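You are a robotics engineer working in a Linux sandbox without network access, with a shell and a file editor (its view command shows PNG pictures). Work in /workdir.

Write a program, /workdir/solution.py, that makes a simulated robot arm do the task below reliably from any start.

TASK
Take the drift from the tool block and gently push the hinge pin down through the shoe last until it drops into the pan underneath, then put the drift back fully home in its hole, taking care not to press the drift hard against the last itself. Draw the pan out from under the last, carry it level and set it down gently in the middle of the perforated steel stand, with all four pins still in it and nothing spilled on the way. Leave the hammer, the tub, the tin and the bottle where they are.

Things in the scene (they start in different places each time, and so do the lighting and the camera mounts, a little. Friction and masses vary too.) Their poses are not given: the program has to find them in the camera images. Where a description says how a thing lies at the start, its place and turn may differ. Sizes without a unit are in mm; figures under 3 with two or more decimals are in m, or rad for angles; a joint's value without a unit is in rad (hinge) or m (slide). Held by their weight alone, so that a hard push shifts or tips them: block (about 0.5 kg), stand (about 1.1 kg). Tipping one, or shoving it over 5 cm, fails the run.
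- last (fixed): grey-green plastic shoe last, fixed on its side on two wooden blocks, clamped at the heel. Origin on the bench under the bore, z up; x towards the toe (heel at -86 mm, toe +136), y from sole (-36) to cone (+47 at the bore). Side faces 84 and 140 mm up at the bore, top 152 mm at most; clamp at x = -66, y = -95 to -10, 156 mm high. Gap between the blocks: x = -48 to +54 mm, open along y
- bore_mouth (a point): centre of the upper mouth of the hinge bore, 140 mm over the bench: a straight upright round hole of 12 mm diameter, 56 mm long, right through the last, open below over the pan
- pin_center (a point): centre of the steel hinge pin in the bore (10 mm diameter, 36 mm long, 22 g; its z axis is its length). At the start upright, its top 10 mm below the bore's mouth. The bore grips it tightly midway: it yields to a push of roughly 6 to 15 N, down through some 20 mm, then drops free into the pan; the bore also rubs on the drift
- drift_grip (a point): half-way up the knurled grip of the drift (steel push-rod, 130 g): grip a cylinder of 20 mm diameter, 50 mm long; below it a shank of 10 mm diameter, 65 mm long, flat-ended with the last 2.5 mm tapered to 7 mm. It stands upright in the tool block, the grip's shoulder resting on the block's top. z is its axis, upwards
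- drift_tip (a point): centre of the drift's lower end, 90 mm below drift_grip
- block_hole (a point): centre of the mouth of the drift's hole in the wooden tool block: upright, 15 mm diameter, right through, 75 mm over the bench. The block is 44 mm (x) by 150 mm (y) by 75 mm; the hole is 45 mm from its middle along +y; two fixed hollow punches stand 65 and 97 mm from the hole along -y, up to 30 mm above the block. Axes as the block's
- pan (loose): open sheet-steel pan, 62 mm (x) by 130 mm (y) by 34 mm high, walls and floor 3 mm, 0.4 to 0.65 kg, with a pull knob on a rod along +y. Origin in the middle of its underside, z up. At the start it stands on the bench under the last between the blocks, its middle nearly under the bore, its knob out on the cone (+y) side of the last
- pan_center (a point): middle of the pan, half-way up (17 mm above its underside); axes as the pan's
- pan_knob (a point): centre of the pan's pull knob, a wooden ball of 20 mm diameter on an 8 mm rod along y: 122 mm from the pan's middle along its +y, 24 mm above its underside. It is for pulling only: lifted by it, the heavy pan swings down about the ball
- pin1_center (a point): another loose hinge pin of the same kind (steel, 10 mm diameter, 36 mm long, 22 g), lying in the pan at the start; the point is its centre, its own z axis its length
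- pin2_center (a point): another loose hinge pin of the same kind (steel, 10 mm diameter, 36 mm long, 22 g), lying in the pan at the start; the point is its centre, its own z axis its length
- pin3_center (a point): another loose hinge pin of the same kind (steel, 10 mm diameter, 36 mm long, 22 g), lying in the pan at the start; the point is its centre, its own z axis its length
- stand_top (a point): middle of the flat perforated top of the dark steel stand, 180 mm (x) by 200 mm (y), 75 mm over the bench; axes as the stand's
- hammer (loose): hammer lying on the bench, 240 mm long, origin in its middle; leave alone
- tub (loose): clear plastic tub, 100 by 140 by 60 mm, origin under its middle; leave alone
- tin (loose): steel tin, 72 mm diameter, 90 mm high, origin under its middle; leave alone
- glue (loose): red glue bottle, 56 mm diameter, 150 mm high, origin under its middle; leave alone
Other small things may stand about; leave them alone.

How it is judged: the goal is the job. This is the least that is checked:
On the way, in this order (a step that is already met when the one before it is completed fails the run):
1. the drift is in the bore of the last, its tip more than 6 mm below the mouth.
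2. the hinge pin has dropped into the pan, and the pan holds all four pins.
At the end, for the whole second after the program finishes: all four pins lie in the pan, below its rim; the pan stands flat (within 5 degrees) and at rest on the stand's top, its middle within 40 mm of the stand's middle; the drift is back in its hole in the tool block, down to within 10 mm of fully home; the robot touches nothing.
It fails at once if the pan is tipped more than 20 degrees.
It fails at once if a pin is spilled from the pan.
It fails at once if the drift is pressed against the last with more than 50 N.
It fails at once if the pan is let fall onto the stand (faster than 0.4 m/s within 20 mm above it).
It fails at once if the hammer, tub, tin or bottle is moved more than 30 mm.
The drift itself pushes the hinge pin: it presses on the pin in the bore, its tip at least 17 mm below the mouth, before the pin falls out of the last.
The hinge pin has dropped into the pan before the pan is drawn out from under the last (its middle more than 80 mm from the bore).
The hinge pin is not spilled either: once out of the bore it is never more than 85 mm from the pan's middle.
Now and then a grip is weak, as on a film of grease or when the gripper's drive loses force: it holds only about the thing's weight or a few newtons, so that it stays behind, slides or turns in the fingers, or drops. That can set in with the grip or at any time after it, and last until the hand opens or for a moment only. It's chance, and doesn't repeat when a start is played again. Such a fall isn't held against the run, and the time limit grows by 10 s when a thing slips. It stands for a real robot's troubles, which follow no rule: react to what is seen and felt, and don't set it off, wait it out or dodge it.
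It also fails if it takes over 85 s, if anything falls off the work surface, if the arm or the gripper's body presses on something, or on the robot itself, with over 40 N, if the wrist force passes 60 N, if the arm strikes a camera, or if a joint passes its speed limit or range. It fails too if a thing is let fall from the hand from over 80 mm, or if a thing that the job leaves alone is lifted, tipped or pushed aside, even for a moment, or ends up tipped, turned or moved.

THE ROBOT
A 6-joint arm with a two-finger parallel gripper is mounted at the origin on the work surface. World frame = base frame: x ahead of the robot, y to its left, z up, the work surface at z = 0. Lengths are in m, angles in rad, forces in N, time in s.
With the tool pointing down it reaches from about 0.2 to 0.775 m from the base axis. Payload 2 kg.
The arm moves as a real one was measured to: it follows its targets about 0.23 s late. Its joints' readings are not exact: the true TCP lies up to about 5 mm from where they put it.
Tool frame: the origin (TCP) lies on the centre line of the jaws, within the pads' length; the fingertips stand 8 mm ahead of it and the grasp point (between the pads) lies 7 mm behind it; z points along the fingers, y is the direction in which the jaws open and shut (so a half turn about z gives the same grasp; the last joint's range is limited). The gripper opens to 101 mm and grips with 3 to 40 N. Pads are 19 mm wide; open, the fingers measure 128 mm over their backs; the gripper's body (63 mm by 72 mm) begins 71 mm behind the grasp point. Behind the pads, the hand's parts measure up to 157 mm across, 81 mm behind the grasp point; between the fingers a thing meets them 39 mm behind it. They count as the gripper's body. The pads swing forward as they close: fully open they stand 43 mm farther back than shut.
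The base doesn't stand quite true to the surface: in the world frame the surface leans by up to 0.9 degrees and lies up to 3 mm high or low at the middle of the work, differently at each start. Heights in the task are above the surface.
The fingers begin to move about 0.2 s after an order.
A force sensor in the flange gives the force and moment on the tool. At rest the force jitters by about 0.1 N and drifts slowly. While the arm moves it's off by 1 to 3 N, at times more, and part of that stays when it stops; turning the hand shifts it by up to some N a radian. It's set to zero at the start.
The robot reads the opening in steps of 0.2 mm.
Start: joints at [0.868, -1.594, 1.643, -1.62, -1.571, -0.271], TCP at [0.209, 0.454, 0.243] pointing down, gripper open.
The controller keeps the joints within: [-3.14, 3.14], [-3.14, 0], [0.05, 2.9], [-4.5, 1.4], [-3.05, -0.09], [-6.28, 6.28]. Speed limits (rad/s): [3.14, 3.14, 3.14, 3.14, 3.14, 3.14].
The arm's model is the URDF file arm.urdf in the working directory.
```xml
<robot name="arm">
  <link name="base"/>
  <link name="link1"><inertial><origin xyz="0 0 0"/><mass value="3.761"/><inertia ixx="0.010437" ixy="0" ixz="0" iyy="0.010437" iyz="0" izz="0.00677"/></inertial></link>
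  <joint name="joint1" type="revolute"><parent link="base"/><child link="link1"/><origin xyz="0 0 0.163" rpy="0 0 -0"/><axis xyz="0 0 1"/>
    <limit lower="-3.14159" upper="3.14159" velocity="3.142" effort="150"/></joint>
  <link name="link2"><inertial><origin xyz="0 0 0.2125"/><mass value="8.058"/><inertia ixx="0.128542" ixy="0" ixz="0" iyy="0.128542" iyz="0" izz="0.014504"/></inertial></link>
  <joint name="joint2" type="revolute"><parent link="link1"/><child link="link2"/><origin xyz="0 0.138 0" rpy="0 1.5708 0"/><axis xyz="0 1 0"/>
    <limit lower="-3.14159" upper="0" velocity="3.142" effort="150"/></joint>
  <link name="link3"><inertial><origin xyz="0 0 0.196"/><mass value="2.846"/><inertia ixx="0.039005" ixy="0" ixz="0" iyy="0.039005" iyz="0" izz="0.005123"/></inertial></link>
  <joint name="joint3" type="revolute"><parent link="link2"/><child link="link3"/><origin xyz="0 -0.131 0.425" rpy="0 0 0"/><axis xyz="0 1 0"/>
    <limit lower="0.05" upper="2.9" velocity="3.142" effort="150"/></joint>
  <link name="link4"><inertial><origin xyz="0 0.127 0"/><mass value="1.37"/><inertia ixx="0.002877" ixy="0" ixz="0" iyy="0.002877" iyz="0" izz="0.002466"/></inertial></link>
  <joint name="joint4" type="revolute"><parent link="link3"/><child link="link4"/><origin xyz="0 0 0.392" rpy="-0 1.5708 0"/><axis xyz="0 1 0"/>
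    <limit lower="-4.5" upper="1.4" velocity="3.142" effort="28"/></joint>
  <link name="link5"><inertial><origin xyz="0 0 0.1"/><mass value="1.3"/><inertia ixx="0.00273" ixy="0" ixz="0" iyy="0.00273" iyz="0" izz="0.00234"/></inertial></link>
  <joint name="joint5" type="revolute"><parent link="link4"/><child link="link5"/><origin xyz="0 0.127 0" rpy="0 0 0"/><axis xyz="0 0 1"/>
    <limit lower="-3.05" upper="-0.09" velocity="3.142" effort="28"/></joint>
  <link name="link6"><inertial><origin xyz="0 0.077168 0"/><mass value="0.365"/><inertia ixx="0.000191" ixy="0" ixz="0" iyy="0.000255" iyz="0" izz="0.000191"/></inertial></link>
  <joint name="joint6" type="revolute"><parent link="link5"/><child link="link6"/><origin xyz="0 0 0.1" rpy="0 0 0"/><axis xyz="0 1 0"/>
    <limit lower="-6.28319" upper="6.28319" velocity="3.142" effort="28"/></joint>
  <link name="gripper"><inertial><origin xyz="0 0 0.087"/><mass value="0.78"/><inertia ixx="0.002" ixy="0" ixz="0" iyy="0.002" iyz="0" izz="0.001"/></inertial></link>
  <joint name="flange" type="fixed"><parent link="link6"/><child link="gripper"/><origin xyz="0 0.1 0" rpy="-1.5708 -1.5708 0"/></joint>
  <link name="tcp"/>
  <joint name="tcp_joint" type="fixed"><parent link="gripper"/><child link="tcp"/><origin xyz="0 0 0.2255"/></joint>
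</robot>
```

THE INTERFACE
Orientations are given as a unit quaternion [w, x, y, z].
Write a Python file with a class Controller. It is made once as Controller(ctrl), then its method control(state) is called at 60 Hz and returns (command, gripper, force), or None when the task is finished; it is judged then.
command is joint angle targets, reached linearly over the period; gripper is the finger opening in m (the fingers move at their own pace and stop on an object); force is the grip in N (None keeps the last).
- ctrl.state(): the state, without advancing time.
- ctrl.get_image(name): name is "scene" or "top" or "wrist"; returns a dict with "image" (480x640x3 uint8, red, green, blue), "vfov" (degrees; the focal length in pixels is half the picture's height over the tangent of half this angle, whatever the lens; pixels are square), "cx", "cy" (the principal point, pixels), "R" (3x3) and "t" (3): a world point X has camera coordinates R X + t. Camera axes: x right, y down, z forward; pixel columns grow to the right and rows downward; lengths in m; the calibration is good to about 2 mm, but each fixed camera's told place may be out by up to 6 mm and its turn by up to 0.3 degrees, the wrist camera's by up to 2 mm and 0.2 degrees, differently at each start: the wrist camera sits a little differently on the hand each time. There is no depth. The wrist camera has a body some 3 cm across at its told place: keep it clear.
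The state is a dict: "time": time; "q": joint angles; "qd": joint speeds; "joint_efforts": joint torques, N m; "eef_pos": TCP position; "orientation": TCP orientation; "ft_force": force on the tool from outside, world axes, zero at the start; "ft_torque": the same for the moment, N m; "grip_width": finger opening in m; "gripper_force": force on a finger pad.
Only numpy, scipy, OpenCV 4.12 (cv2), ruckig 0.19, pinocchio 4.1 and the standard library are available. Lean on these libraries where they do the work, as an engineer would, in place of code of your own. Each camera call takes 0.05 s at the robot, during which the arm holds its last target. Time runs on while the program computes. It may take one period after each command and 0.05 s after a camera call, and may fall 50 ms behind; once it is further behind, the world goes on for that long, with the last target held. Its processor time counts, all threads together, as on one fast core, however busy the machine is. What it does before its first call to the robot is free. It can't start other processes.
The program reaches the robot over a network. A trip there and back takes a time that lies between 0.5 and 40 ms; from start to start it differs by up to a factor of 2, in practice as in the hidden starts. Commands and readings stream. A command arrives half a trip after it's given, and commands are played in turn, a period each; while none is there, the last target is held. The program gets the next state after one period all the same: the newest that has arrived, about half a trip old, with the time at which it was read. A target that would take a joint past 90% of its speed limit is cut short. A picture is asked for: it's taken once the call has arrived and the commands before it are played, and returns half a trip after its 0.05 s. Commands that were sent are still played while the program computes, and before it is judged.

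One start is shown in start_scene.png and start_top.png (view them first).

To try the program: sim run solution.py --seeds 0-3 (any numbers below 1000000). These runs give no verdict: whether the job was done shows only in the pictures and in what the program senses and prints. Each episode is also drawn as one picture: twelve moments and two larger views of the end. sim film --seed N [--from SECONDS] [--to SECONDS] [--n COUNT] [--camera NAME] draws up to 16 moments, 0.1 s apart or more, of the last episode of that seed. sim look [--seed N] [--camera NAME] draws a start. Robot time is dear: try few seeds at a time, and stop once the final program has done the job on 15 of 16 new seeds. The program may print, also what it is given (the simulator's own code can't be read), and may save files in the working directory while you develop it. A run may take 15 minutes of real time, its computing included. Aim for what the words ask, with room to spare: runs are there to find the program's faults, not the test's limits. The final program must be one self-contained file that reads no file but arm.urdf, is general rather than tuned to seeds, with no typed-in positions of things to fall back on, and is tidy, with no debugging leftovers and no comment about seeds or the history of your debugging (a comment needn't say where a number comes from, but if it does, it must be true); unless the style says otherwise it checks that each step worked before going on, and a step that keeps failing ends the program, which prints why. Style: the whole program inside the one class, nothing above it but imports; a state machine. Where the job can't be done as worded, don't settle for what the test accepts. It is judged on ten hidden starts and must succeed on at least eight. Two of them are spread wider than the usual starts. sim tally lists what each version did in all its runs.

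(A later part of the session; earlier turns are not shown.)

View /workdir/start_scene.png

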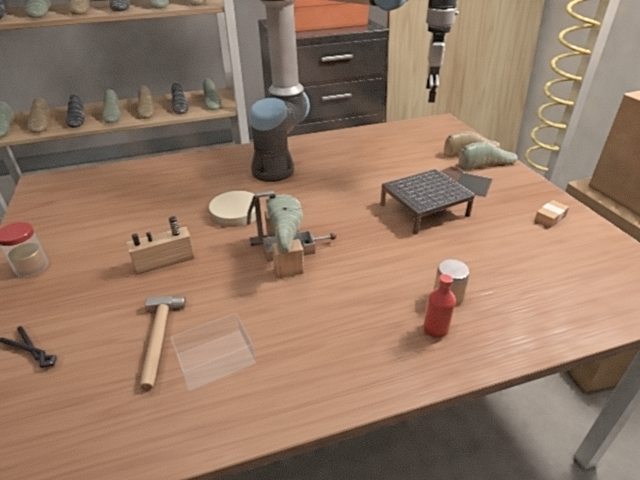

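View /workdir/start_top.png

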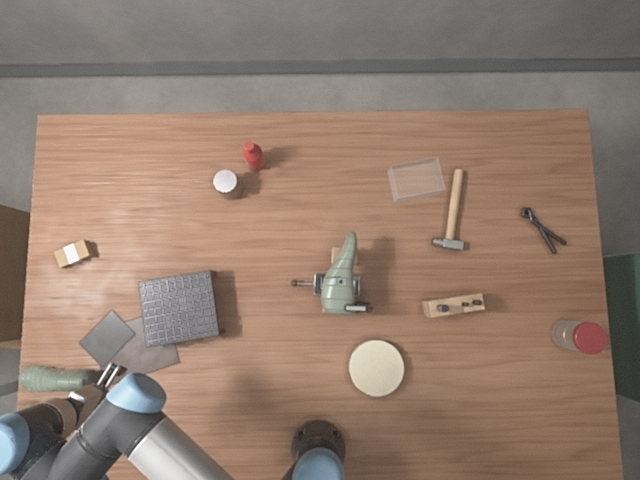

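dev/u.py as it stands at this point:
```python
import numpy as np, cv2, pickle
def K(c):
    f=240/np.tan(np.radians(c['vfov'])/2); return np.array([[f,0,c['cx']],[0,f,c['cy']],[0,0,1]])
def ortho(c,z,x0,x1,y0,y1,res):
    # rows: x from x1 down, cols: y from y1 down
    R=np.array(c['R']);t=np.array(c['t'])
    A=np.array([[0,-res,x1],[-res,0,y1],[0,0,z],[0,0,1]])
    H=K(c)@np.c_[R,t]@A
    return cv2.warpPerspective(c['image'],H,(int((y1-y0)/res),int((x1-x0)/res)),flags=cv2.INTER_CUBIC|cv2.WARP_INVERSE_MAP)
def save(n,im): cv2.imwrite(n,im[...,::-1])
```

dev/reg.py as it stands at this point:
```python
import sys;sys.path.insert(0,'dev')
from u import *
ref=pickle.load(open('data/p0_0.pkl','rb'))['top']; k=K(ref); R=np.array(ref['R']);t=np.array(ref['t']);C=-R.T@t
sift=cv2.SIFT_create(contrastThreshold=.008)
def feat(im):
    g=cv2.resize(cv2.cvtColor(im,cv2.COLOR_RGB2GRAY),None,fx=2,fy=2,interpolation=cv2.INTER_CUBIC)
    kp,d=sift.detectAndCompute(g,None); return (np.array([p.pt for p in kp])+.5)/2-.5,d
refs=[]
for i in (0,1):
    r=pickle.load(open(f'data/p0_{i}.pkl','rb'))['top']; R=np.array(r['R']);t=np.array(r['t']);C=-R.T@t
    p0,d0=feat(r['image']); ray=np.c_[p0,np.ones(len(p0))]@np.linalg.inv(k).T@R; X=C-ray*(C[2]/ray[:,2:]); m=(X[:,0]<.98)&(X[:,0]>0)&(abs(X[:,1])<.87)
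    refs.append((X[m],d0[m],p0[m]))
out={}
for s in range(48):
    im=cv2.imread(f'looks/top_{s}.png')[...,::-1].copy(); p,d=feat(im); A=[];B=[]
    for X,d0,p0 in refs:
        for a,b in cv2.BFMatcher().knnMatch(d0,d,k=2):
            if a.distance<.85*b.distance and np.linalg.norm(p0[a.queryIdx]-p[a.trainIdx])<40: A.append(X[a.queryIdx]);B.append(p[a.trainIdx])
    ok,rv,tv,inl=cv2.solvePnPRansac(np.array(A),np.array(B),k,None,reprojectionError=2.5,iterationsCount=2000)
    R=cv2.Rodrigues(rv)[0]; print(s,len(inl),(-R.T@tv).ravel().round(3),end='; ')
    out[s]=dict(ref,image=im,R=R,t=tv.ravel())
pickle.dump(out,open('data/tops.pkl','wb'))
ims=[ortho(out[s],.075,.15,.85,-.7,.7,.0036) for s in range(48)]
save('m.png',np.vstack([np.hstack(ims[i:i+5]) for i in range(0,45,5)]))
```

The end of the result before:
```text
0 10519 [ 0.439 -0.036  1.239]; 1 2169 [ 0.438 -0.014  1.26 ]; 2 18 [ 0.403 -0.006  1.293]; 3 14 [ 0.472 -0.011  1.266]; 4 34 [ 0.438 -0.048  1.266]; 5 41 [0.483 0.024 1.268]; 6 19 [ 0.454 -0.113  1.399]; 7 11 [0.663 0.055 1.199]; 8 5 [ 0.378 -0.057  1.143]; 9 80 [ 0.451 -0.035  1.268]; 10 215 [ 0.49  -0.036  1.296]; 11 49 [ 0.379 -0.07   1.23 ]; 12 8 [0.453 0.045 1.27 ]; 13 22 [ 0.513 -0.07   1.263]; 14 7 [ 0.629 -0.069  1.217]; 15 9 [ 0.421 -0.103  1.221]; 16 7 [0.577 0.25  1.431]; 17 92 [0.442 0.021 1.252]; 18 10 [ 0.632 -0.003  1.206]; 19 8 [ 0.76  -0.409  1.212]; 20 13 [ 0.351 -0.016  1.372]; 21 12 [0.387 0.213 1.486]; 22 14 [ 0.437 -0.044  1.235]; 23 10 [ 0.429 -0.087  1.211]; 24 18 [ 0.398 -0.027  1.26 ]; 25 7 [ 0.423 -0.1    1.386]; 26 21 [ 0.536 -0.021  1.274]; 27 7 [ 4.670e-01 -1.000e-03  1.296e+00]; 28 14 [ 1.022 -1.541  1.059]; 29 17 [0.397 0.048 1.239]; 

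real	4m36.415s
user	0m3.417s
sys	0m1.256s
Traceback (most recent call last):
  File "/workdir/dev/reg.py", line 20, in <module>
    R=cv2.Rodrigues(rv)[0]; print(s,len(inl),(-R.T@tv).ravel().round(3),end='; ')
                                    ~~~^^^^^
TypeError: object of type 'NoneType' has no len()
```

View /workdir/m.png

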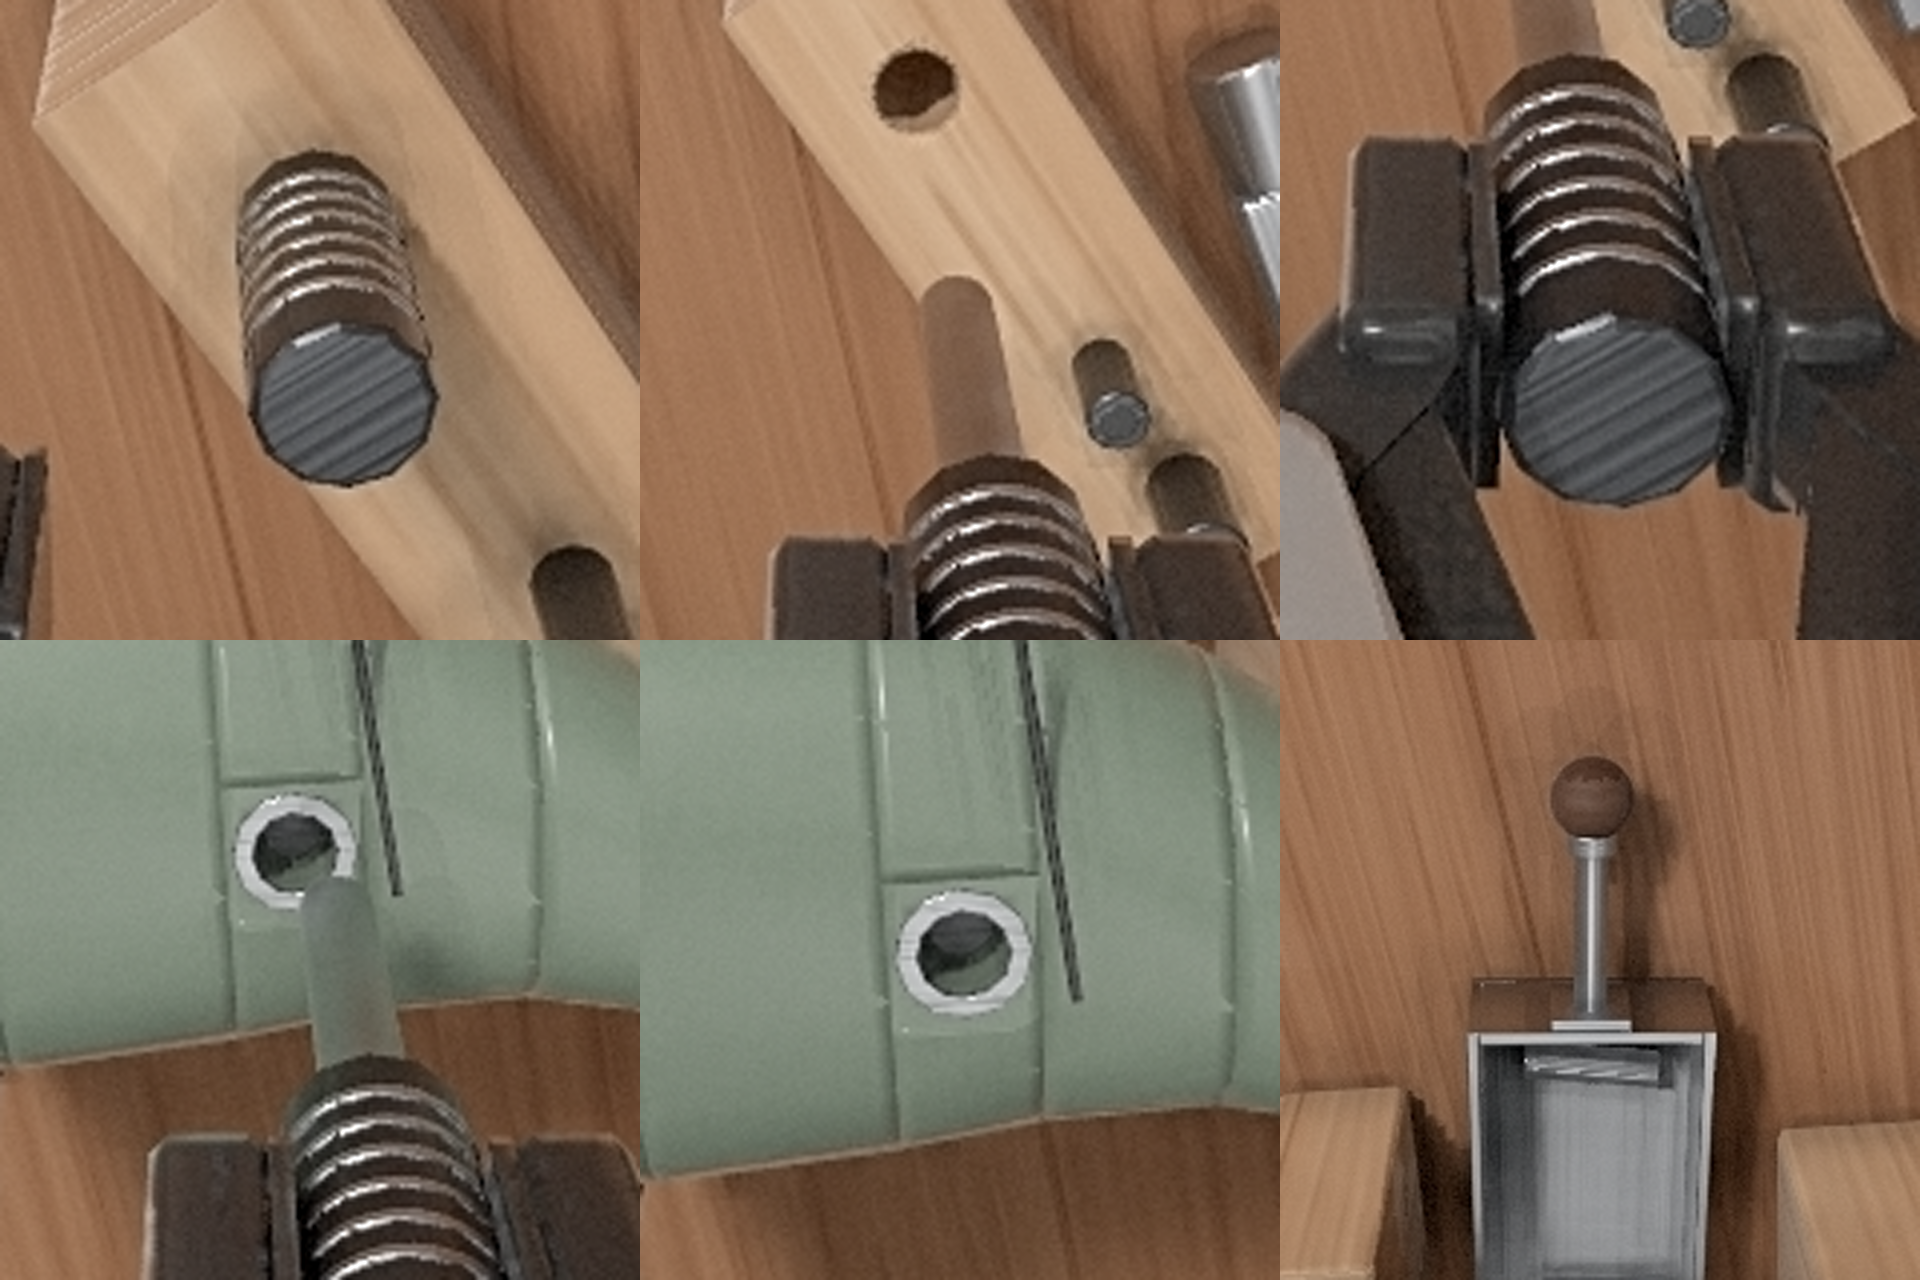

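```bash
cd /workdir; cat > dev/reg.py <<'E'
import sys;sys.path.insert(0,'dev')
from u import *
from scipy.optimize import least_squares
def edges(im):
    f=im.astype(float); m=((f[...,0]-f[...,2])/(f.sum(2)+1)>.075).astype(np.uint8)
    m=cv2.morphologyEx(m,cv2.MORPH_OPEN,np.ones((3,3)))
    far=[(u,np.argmax(m[60:,u])+59.5) for u in range(80,560,10)]
    L=[(np.argmax(m[v])-.5,v) for v in range(135,205,3)]
    Rr=[(639.5-np.argmax(m[v,::-1]),v) for v in list(range(135,320,5))+list(range(400,470,5))]
    g=cv2.inRange(im,(170,165,130),(255,255,255)); g[:330]=0; g[:,:320]=0;g[:,430:]=0;g[420:]=0
    g&=((f[...,0]-f[...,1])<14).astype(np.uint8)*255
    n,l,st,c=cv2.connectedComponentsWithStats(g); 
    return [np.array(x,float) for x in (far,L,Rr,[c[1+np.argmax(st[1:,4])]] if n>1 else [[375,370]])]
def back(p,R,C,z=0):
    ray=np.c_[p,np.ones(len(p))]@np.linalg.inv(k).T@R; return C-ray*((C[2]-z)/ray[:,2:])
ref=pickle.load(open('data/p0_0.pkl','rb'))['top']; k=K(ref); R0=np.array(ref['R']);C0=-R0.T@ref['t']
e=[back(p,R0,C0) for p in edges(ref['image'])]; X,YL,YR,D=np.median(e[0][:,0]),np.median(e[1][:,1]),np.median(e[2][:,1]),e[3][0]; print(X,YL,YR,D)
out={}
for s in range(48):
    im=cv2.imread(f'looks/top_{s}.png')[...,::-1].copy(); E=edges(im)
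    def r(x):
        R=cv2.Rodrigues(x[:3])[0]@R0; e=[back(p,R,C0+x[3:]) for p in E]
        return np.r_[(e[0][:,0]-X)/.003,(e[1][:,1]-YL)/.003,(e[2][:,1]-YR)/.003,(e[3][0]-D)[:2]/.003,x[:3]/.03,(x[3:]-[0,.02,.015])/.03]
    x=least_squares(r,np.zeros(6),loss='soft_l1',x_scale=.01).x; R=cv2.Rodrigues(x[:3])[0]@R0
    out[s]=dict(ref,image=im,R=R,t=-R@(C0+x[3:])); print((C0+x[3:]).round(2),end='')
pickle.dump(out,open('data/tops.pkl','wb'))
ims=[ortho(out[s],.075,.15,.85,-.7,.7,.0036) for s in range(48)]
save('m.png',np.vstack([np.hstack(ims[i:i+5]) for i in range(0,45,5)]))
E
python3 dev/reg.py
```

View /workdir/m.png

```text
0.9938249342537592 0.8629005394418322 -0.8476521888834674 [ 0.21650209 -0.16762689  0.        ]
[ 0.43 -0.03  1.24][ 0.42 -0.02  1.26][ 0.42 -0.    1.26][0.93 0.95 0.32][ 0.42 -0.03  1.27][ 0.43 -0.03  1.25][ 0.46 -0.04  1.25][ 0.43 -0.01  1.25][ 0.3  -0.01  1.26][ 0.42 -0.03  1.26][ 0.46 -0.02  1.27][ 0.43 -0.03  1.27][ 0.43 -0.02  1.26][ 0.45 -0.02  1.27][ 0.48 -0.45  1.15][ 0.41 -0.01  1.27][ 0.43 -0.04  1.26][ 0.46 -0.01  1.25][ 0.44 -0.03  1.27][ 0.44 -0.04  1.26][ 0.46 -0.01  1.26][ 0.45 -0.01  1.25][ 0.44 -0.02  1.24][ 0.44 -0.01  1.28][ 0.44 -0.    1.26][ 0.42 -0.03  1.28][ 0.33 -0.03  1.28][ 0.26 -0.01  1.27][ 0.44 -0.03  1.27][ 0.46 -0.04  1.25][ 0.43 -0.04  1.24][ 0.44 -0.11  1.17][ 0.44 -0.03  1.25][ 0.45 -0.02  1.24][ 0.42 -0.01  1.27][ 0.45 -0.03  1.24][ 0.44 -0.01  1.25][ 0.41 -0.04  1.24][ 0.42 -0.    1.26][ 0.43 -0.02  1.27][ 0.43 -0.02  1.26][ 0.42 -0.03  1.24][ 0.42 -0.    1.25][ 0.46 -0.03  1.24][ 0.45 -0.02  1.26][ 0.43 -0.02  1.24][ 0.44 -0.02  1.26][ 0.48 -0.26  1.15]
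```

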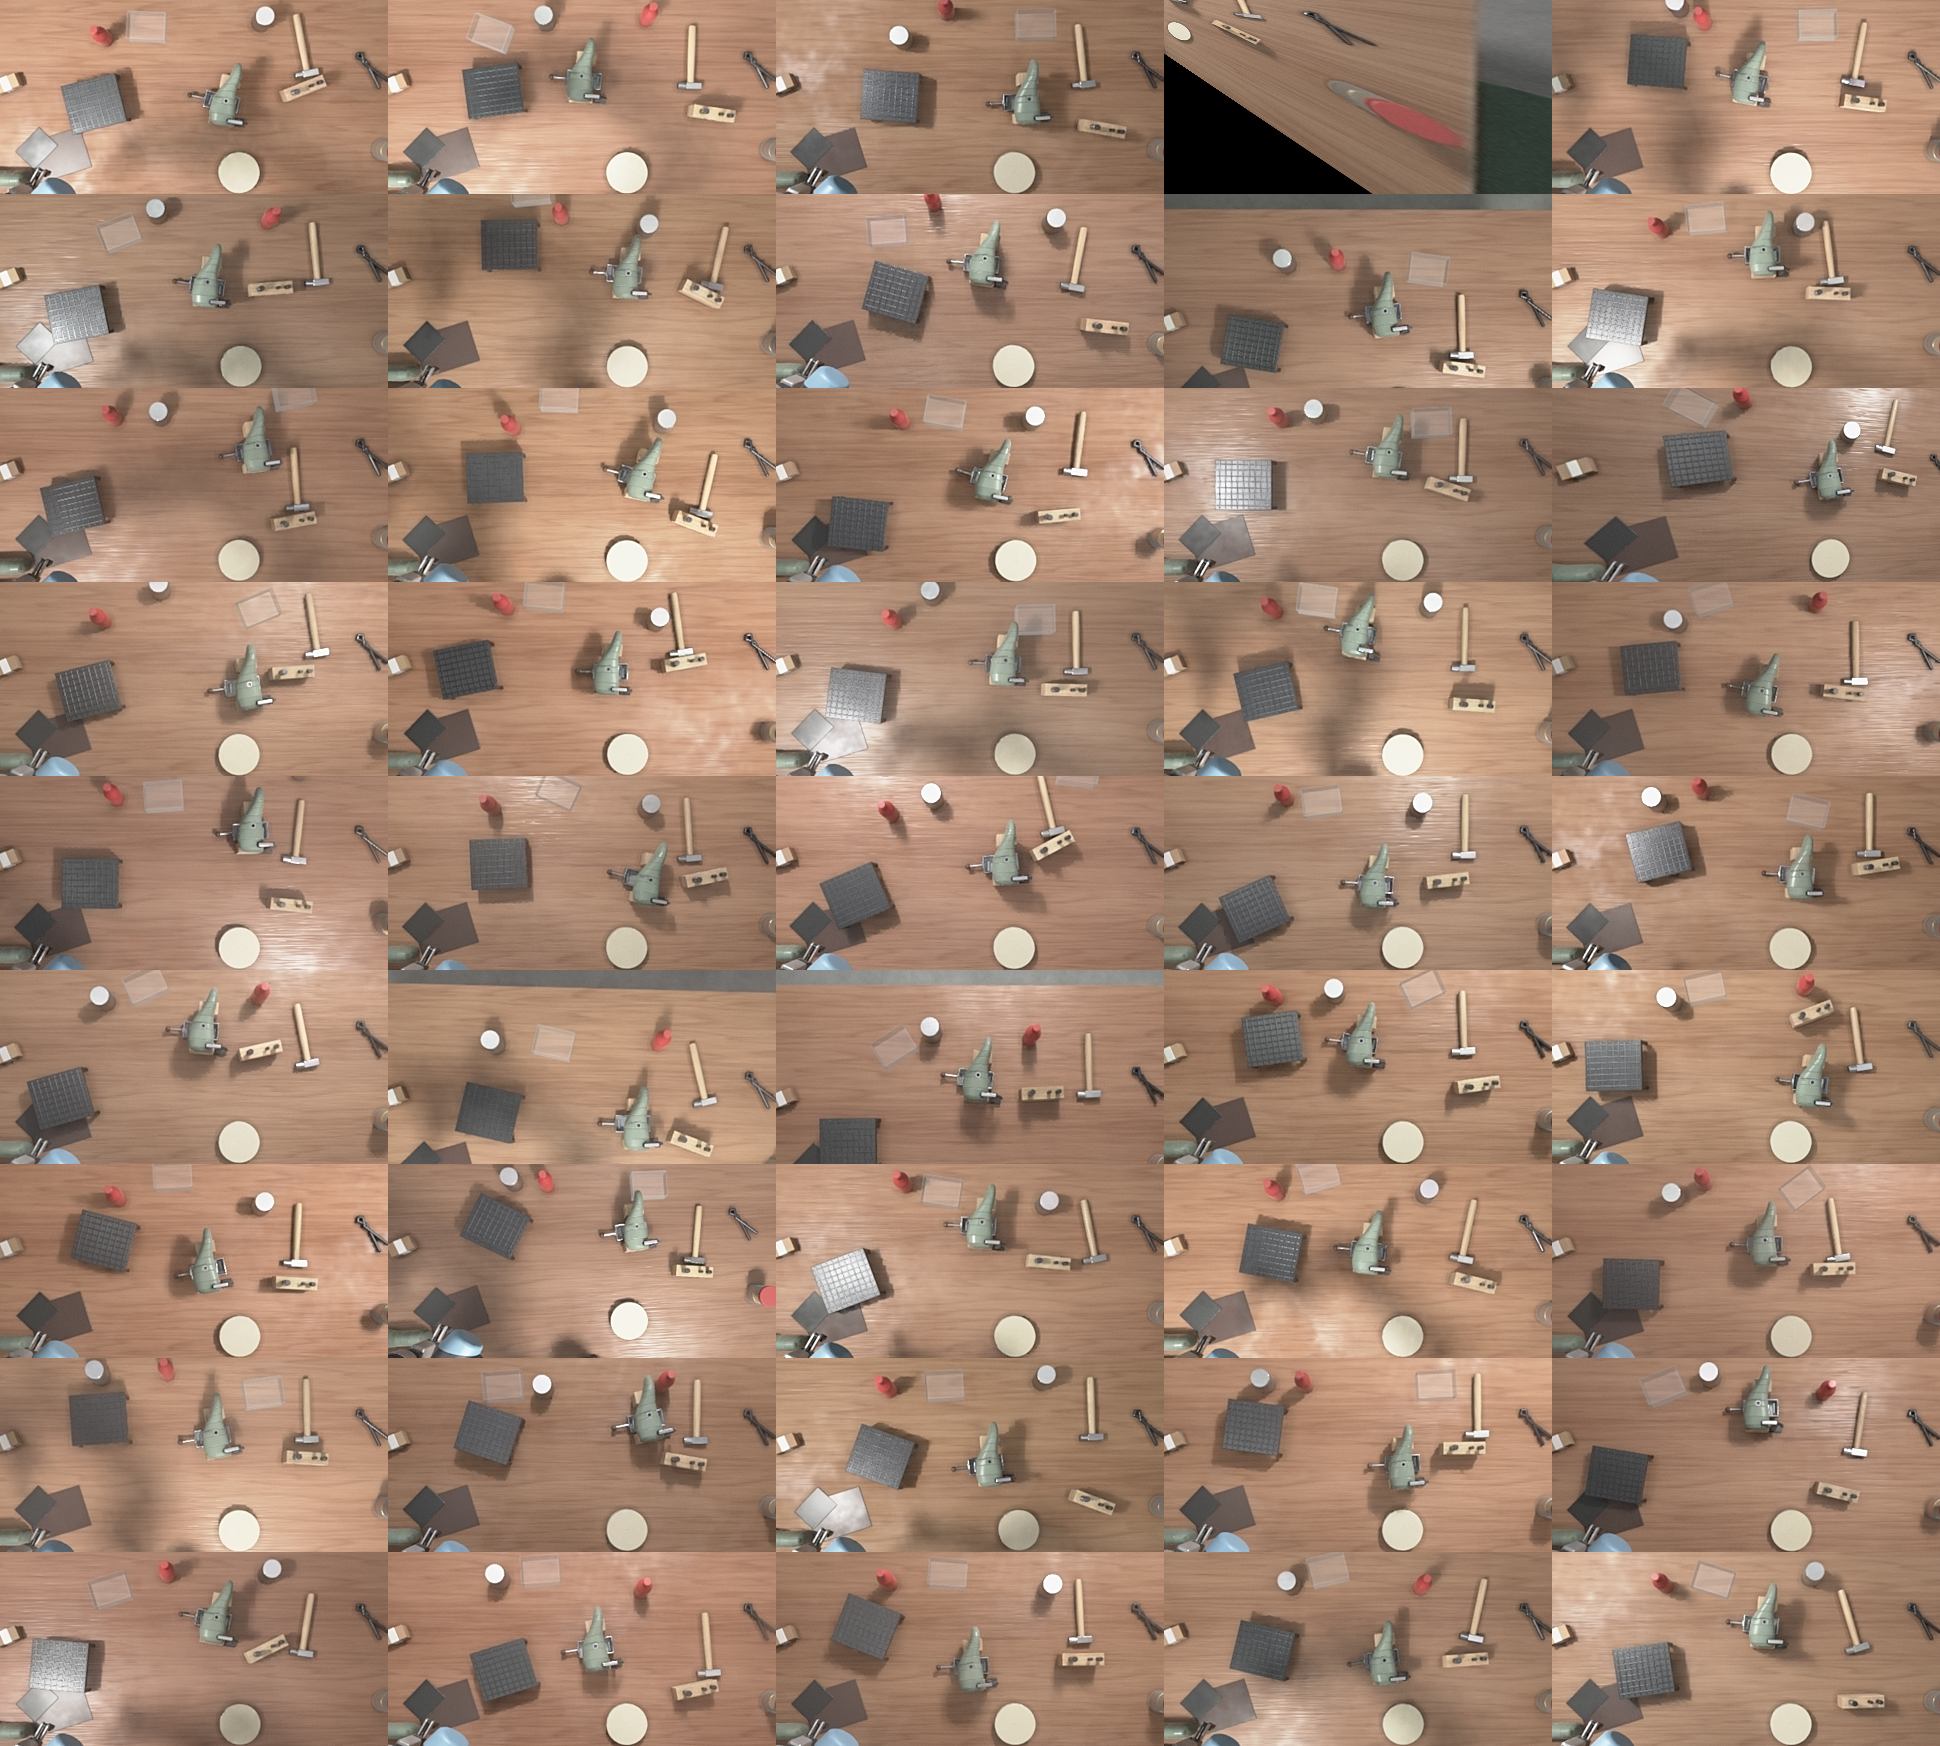

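```bash
cd /workdir; cat > dev/per.py <<'E'
import cv2, numpy as np
class P:
    @staticmethod
    def prepare(pic):
        f = 240 / np.tan(np.radians(pic["vfov"]) / 2)
        K = np.array([[f, 0, pic["cx"]], [0, f, pic["cy"]], [0, 0, 1]])
        R, t = np.array(pic["R"]), np.array(pic["t"])
        log = np.log(cv2.GaussianBlur(pic["image"].astype(np.float32), (0, 0), 0.7) + 10)
        mix = np.float32([[1/3,1/3,1/3],[2,-2,0],[0,2,-2]])
        return dict(P=K @ np.c_[R, t], eye=-R.T @ t, lab=cv2.transform(log, mix))
    @staticmethod
    def sample(view, pts):
        h = (pts @ view["P"][:, :3].T + view["P"][:, 3]).astype(np.float32)
        return cv2.remap(view["lab"], h[..., :2] / h[..., 2:], None, cv2.INTER_LINEAR, borderMode=cv2.BORDER_REPLICATE)
    @staticmethod
    def placed(poses, pts):
        c, s = np.cos(poses[:, 3:]), np.sin(poses[:, 3:])
        x, y, z = np.asarray(pts, float).T
        return np.stack([c * x - s * y, s * x + c * y, z + 0 * c], -1) + poses[:, None, :3]
    def colours(self, view, poses, pts):
        return self.sample(view, self.placed(poses, pts))
    def contrast(self, view, poses, a, b, scale=.25):
        return np.tanh(np.linalg.norm(self.colours(view, poses, a) - self.colours(view, poses, b), axis=-1) / scale)
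    @staticmethod
    def grid(centre, span, step):
        ax = [c + (np.arange(-round(s / d), round(s / d) + 1) * d if s else np.zeros(1)) for c, s, d in zip(centre, span, step)]
        return np.stack(np.meshgrid(*ax, indexing="ij"), -1).reshape(-1, len(ax))
    def refine(self, score, poses, step, rounds=3):
        step=np.array(step,float)
        for _ in range(rounds+1):
            v = np.concatenate([score(poses[i:i+4000]) for i in range(0,len(poses),4000)]); best = poses[np.argmax(v)]
            poses = self.grid(best, step, step/2); step = step/2
        return best, v.max()
    @staticmethod
    def ring(r, n=24, z=0):
        a = np.arange(n) * 2 * np.pi / n
        return np.c_[r * np.cos(a), r * np.sin(a), np.full(n, z)]
    @staticmethod
    def frame(hx, hy, grow, n=8):
        u, o = np.linspace(-.88, .88, n), np.ones(n)
        return np.c_[np.r_[(hx+grow)*o, -(hx+grow)*o, hx*u, hx*u], np.r_[hy*u, hy*u, (hy+grow)*o, -(hy+grow)*o], np.zeros(4*n)]
    def bench_grid(self, z, step):
        g = self.grid([.45, 0, z, 0], [.35, .8, 0, 0], [step, step, 1, 1])
        r = np.hypot(g[:, 0], g[:, 1])
        return g[(r > .22) & (r < .8)]
    @staticmethod
    def turned(poses, yaws):
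        out = np.repeat(poses, len(yaws), 0); out[:, 3] = np.tile(yaws, len(poses)); return out
    def find_last(self, view):
        green = lambda c: (c[...,1] < .02) & (c[...,2] > .08) & (c[...,2]-c[...,1] > .25)
        g = self.bench_grid(.14, .003)
        m = np.concatenate([green(self.colours(view, h, [[0,0,0]]))[:,0] for h in np.array_split(g,8)])
        g = g[m]
        near = g[np.argmax(green(self.colours(view, g, np.r_[self.ring(.012,6),self.ring(.025,12)])).sum(1)*1.)]
        def spot(p):
            rim = self.colours(view,p,self.ring(.008,8))[...,0].mean(1); mid=self.colours(view,p,[[0,0,0]])[:,0,0]
            return green(self.colours(view,p,self.ring(.019,12))).mean(1)**2*(self.contrast(view,p,self.ring(0,8),self.ring(.008,8),.6).mean(1)+self.contrast(view,p,self.ring(.014,8),self.ring(.008,8),.3).mean(1))
        bore, v = self.refine(spot, self.grid(near,[.12,.12,0,0],[.003,.003,1,1]),[.003,.003,0,0])
        d = g[:,:2]-bore[:2]; r=np.linalg.norm(d,axis=1)
        toe = d[(r>.1)&(r<.15)&(d@(d[(r>.11)&(r<.14)].mean(0))>0)].mean(0)
        bore[3]=np.arctan2(toe[1],toe[0])
        return bore, v
    def find_block(self, view):
        def spot(p,y,z,r):
            mid=self.colours(view,p,self.ring(.002,3,z)+[0,y,0]).mean(1)
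            side=self.colours(view,p,[[-.017,y,0],[.017,y,0]])
            return np.clip((side-mid[:,None])@[.5,0,1],-.3,.6).min(1)
        g=self.bench_grid(.1,.004)
        def blob(p):
            return np.sort((self.colours(view,p,self.ring(.018,8))-self.colours(view,p,[[0,0,0]]))@[.5,0,1],1)[:,2]
        v=np.concatenate([blob(h) for h in np.array_split(g,8)])
        g=g[np.argsort(-v)[:250]]; g[:,2]=.075
        def score(p):
            s=np.c_[spot(p,0,.025,0),spot(p,-.065,.013,0),spot(p,-.097,.015,0)]
            off=[0,-.045,0]
            e=self.contrast(view,p,self.frame(.022,.075,-.003)+off,self.frame(.022,.075,.003)+off).mean(1)
            wood=self.colours(view,p,[[x,y,0] for x in(-.015,.015) for y in (.022,-.03,-.045,-.08,-.11)])
            return s.mean(1)+s.min(1)+e+np.clip(wood[...,2],0,.35).mean(1)*2
        return self.refine(score,self.turned(g,np.radians(np.arange(0,360,4))),[.004,.004,0,.06])
    def find_stand(self, view):
        inner=self.grid([0,0,0],[.075,.085,0],[.025,.085/3,1])
        grey=lambda p:np.clip(1.5-np.linalg.norm(self.colours(view,p,inner)[...,1:],axis=-1)/.15,0,1).mean(1)
        g=self.bench_grid(.075,.008)
        g=g[np.argsort(-grey(g))[:400]]
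        def score(p,d=.005):
            e=self.contrast(view,p,self.frame(.09,.1,-d),self.frame(.09,.1,d),.4).reshape(len(p),4,-1).mean(2)
            return e.mean(1)+.5*e.min(1)+2*grey(p)
        return self.refine(score,self.turned(g,np.radians(np.arange(-90,90,5))),[.008,.008,0,.08])
E
cat > dev/tc.py <<'E'
import sys,time;sys.path.insert(0,'dev')
from u import *
from per import P
T=pickle.load(open('data/tops.pkl','rb')); p=P()
for s in (3,8,14,26,27,31,47): T[s].update(R=T[1]['R'],t=T[1]['t'])
ims=[]
for s,c in T.items():
    t=time.process_time();v=p.prepare(c); L,a=p.find_last(v);B,b=p.find_block(v);S,d=p.find_stand(v);t=time.process_time()-t
    im=c['image'].copy()
    def dr(pose,pts,col):
        h=p.placed(pose[None],pts)[0]@v['P'][:,:3].T+v['P'][:,3]; cv2.polylines(im,[np.int32(h[:,:2]/h[:,2:]*16)],True,col,1,cv2.LINE_AA,4)
    rect=lambda x,y:np.array([[x,y,0],[-x,y,0],[-x,-y,0],[x,-y,0]])
    dr(L,[[0,0,0],[.136,0,0]],(255,0,0));dr(B,rect(.022,.075)-[0,.045,0],(0,0,255));dr(B,p.ring(.01),(255,0,0));dr(S,rect(.09,.1),(0,255,0))
    cv2.putText(im,str(s),(130,180),0,.6,(0,0,0),2); ims.append(im[160:380,120:510])
    Q=p.placed(S[None],p.frame(.09,.1,0,30))[0]-L[:3]; y=L[3]+.0; q=np.c_[Q[:,0]*np.cos(y)+Q[:,1]*np.sin(y),-Q[:,0]*np.sin(y)+Q[:,1]*np.cos(y)]
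    m=abs(q[:,0])<.04
    print(s,L.round(3),B.round(3),S.round(3),np.round([a,b,d,t],2),q[m,1].min().round(3) if m.any() else '')
ims+=[ims[0]*0]*2
save('m.png',np.vstack([np.hstack(ims[i:i+5]) for i in range(0,50,5)]))
E
python3 dev/tc.py
```

View /workdir/m.png

```text
0 [0.218 0.615 0.14  1.488] [ 0.518 -0.356  0.075  0.372] [0.479 0.364 0.075 0.222] [0.44 2.15 3.1  1.45] 
1 [0.214 0.608 0.14  1.487] [ 0.45  -0.429  0.075  6.136] [0.524 0.323 0.075 0.135] [0.42 2.11 3.16 0.98] 
2 [0.217 0.612 0.14  1.503] [ 0.395 -0.442  0.075  6.099] [ 0.506  0.291  0.075 -0.067] [0.49 2.06 3.13 1.03] 
3 [0.27  0.593 0.14  1.471] [ 0.43  -0.39   0.075  5.981] [ 0.632  0.234  0.075 -0.01 ] [0.68 2.05 3.09 1.04] 
4 [0.216 0.608 0.14  1.519] [ 0.488 -0.383  0.075  6.144] [ 0.63   0.323  0.075 -0.077] [0.4  1.75 3.09 0.93] 
5 [0.216 0.601 0.14  1.523] [ 0.509 -0.234  0.075  0.077] [0.415 0.426 0.075 0.212] [0.68 2.04 2.87 1.1 ] 
6 [0.219 0.606 0.14  1.493] [ 0.512 -0.394  0.075  5.824] [0.669 0.264 0.075 0.01 ] [0.47 1.68 2.97 1.  ] 
7 [ 0.221  0.682  0.14  -1.441] [ 0.378 -0.446  0.075  6.174] [ 0.497  0.272  0.075 -0.272] [0.3  2.14 3.13 1.09] 
8 [ 0.224 -0.722  0.14  -2.59 ] [ 0.378 -0.312  0.075  6.119] [ 0.499  0.408  0.075 -0.215] [0.3  2.05 3.02 1.03] 
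9 [0.216 0.604 0.14  1.507] [ 0.495 -0.254  0.075  6.258] [ 0.41   0.466  0.075 -0.135] [0.6  2.06 2.85 0.9 ] -0.288
10 [ 0.634 -0.215  0.14  -0.054] [ 0.364 -0.318  0.075  0.187] [0.426 0.441 0.075 0.232] [1.16 2.09 2.92 1.03] 
11 [0.216 0.615 0.14  1.503] [ 0.378 -0.37   0.075  5.927] [0.529 0.317 0.075 0.04 ] [0.39 1.93 3.14 1.25] 
12 [0.216 0.601 0.14  1.508] [ 0.388 -0.274  0.075  0.085] [ 0.361  0.408  0.075 -0.097] [0.43 2.09 3.06 0.97] 
13 [0.218 0.61  0.14  1.493] [ 0.502 -0.284  0.075  5.964] [0.505 0.416 0.075 0.   ] [0.58 2.01 2.84 1.03] 
14 [ 0.29  -0.738  0.14  -2.954] [ 0.576 -0.393  0.075  6.044] [0.641 0.328 0.075 0.155] [0.27 1.93 2.98 1.17] 
15 [ 0.48  -0.187  0.14  -0.041] [ 0.524 -0.31   0.075  0.07 ] [0.46  0.383 0.075 0.252] [1.18 1.81 2.97 0.93] 0.466
16 [0.219 0.6   0.14  1.513] [ 0.554 -0.326  0.075  0.187] [0.536 0.422 0.075 0.205] [0.35 2.1  3.2  0.81] 
17 [ 0.566 -0.119  0.14  -0.267] [ 0.464 -0.299  0.075 -0.03 ] [ 0.443  0.413  0.075 -0.125] [1.01 2.01 2.79 0.96] 
18 [0.219 0.621 0.14  1.494] [ 0.411 -0.37   0.075  6.221] [0.457 0.334 0.075 0.232] [0.5  2.   3.13 0.8 ] 
19 [ 0.46  -0.052  0.14  -0.415] [ 0.459 -0.306  0.075  6.166] [0.541 0.347 0.075 0.097] [0.69 1.93 3.01 0.79] 0.312
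20 [ 0.661 -0.2    0.14  -0.165] [ 0.391 -0.304  0.075  6.176] [0.465 0.377 0.075 0.   ] [1.24 1.73 3.02 1.  ] 
21 [0.224 0.61  0.14  1.51 ] [ 0.478 -0.402  0.075  0.194] [0.536 0.304 0.075 0.047] [0.54 1.94 3.03 0.84] 
22 [ 0.545 -0.122  0.14  -0.161] [ 0.582 -0.258  0.075  0.474] [0.421 0.418 0.075 0.396] [1.12 2.13 3.11 0.79] 
23 [0.219 0.608 0.14  1.495] [ 0.471 -0.278  0.075  0.117] [0.372 0.376 0.075 0.426] [0.42 2.03 3.04 1.22] 
24 [0.217 0.611 0.14  1.485] [ 0.521 -0.431  0.075  0.162] [0.578 0.318 0.075 0.252] [0.47 2.13 3.17 0.85] 
25 [ 0.638 -0.029  0.14  -0.306] [ 0.554 -0.195  0.075  0.224] [0.389 0.485 0.075 0.272] [0.47 1.97 2.96 0.98] 
26 [ 0.28  -0.738  0.14  -2.938] [ 0.416 -0.344  0.075  5.909] [ 0.526  0.331  0.075 -0.252] [0.26 1.85 3.12 0.85] 
27 [ 0.281 -0.753  0.14  -3.023] [ 0.585 -0.23   0.075  0.008] [ 0.433  0.432  0.075 -0.03 ] [0.27 1.9  3.01 0.99] 
28 [0.217 0.603 0.14  1.491] [ 0.432 -0.39   0.075  0.147] [0.604 0.311 0.075 0.155] [0.43 2.03 3.15 0.84] 
29 [0.224 0.611 0.14  1.511] [ 0.683 -0.194  0.075  0.349] [0.508 0.481 0.075 0.03 ] [0.82 2.02 3.13 0.93] -0.375
30 [ 0.474 -0.037  0.14  -0.06 ] [ 0.424 -0.322  0.075  6.221] [ 0.575  0.328  0.075 -0.262] [0.81 2.13 3.06 0.81] 0.277
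31 [ 0.111 -0.803  0.14   0.553] [ 0.398 -0.362  0.075  6.151] [ 0.623  0.353  0.075 -0.534] [0.26 1.92 3.   0.82] 
32 [0.218 0.608 0.14  1.497] [ 0.502 -0.239  0.075  6.183] [0.43  0.449 0.075 0.359] [0.69 2.11 3.19 0.91] -0.274
33 [0.219 0.61  0.14  1.48 ] [ 0.434 -0.376  0.075  6.044] [ 0.531  0.317  0.075 -0.195] [0.51 2.14 3.21 0.82] 
34 [ 0.221  0.709  0.14  -1.571] [ 0.473 -0.272  0.075  0.038] [ 0.42   0.417  0.075 -0.02 ] [0.25 1.95 2.66 0.8 ] 
35 [ 0.575 -0.072  0.14     nan] [ 0.494 -0.36   0.075  6.228] [0.632 0.347 0.075 0.067] [1.14 1.75 2.75 0.99] 
36 [0.22  0.603 0.14  1.528] [ 0.486 -0.326  0.075  6.099] [ 0.582  0.342  0.075 -0.319] [0.29 2.01 3.15 0.96] 
37 [0.21  0.59  0.14  1.515] [ 0.347 -0.403  0.075  5.927] [ 0.497  0.328  0.075 -0.339] [0.66 2.24 3.18 0.85] 
38 [ 0.465 -0.152  0.14  -0.138] [ 0.527 -0.337  0.075  0.022] [ 0.602  0.381  0.075 -0.145] [1.3  2.05 3.14 1.01] 0.446
39 [ 0.675 -0.039  0.14  -0.247] [ 0.377 -0.287  0.075  6.059] [ 0.431  0.47   0.075 -0.165] [0.59 1.81 3.1  0.82] 
40 [0.218 0.62  0.14  1.514] [ 0.484 -0.221  0.075  0.456] [ 0.444  0.49   0.075 -0.117] [0.22 1.96 2.84 0.87] -0.329
41 [0.219 0.616 0.14  1.507] [ 0.346 -0.368  0.075  0.209] [0.427 0.285 0.075 0.292] [0.28 1.76 3.17 0.91] 
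42 [0.438 0.001 0.14    nan] [ 0.465 -0.361  0.075  0.015] [ 0.583  0.378  0.075 -0.379] [0.75 1.96 3.1  0.88] 
43 [0.219 0.608 0.14  1.486] [ 0.46  -0.347  0.075  0.077] [ 0.496  0.348  0.075 -0.232] [0.72 2.1  3.16 0.78] 
44 [0.219 0.611 0.14  1.498] [ 0.31  -0.376  0.075  0.04 ] [0.424 0.373 0.075 0.145] [0.65 1.92 3.02 0.75] 
45 [0.214 0.612 0.14  1.464] [ 0.468 -0.271  0.075  0.077] [0.435 0.404 0.075 0.282] [0.38 2.12 3.15 0.8 ] 
46 [0.219 0.598 0.14  1.52 ] [ 0.426 -0.29   0.075  0.155] [0.374 0.436 0.075 0.456] [0.66 2.02 2.88 0.72] -0.202
47 [ 0.523 -0.046  0.14  -0.399] [ 0.426 -0.384  0.075  0.1  ] [0.593 0.287 0.075 0.097] [1.17 1.95 3.12 0.84] 0.235
/workdir/dev/per.py:60: RuntimeWarning: Mean of empty slice.
  toe = d[(r>.1)&(r<.15)&(d@(d[(r>.11)&(r<.14)].mean(0))>0)].mean(0)
numpy/_core/_methods.py:136: RuntimeWarning: invalid value encountered in divide
  ret = um.true_divide(
/workdir/dev/tc.py:11: RuntimeWarning: invalid value encountered in cast
  h=p.placed(pose[None],pts)[0]@v['P'][:,:3].T+v['P'][:,3]; cv2.polylines(im,[np.int32(h[:,:2]/h[:,2:]*16)],True,col,1,cv2.LINE_AA,4)
```

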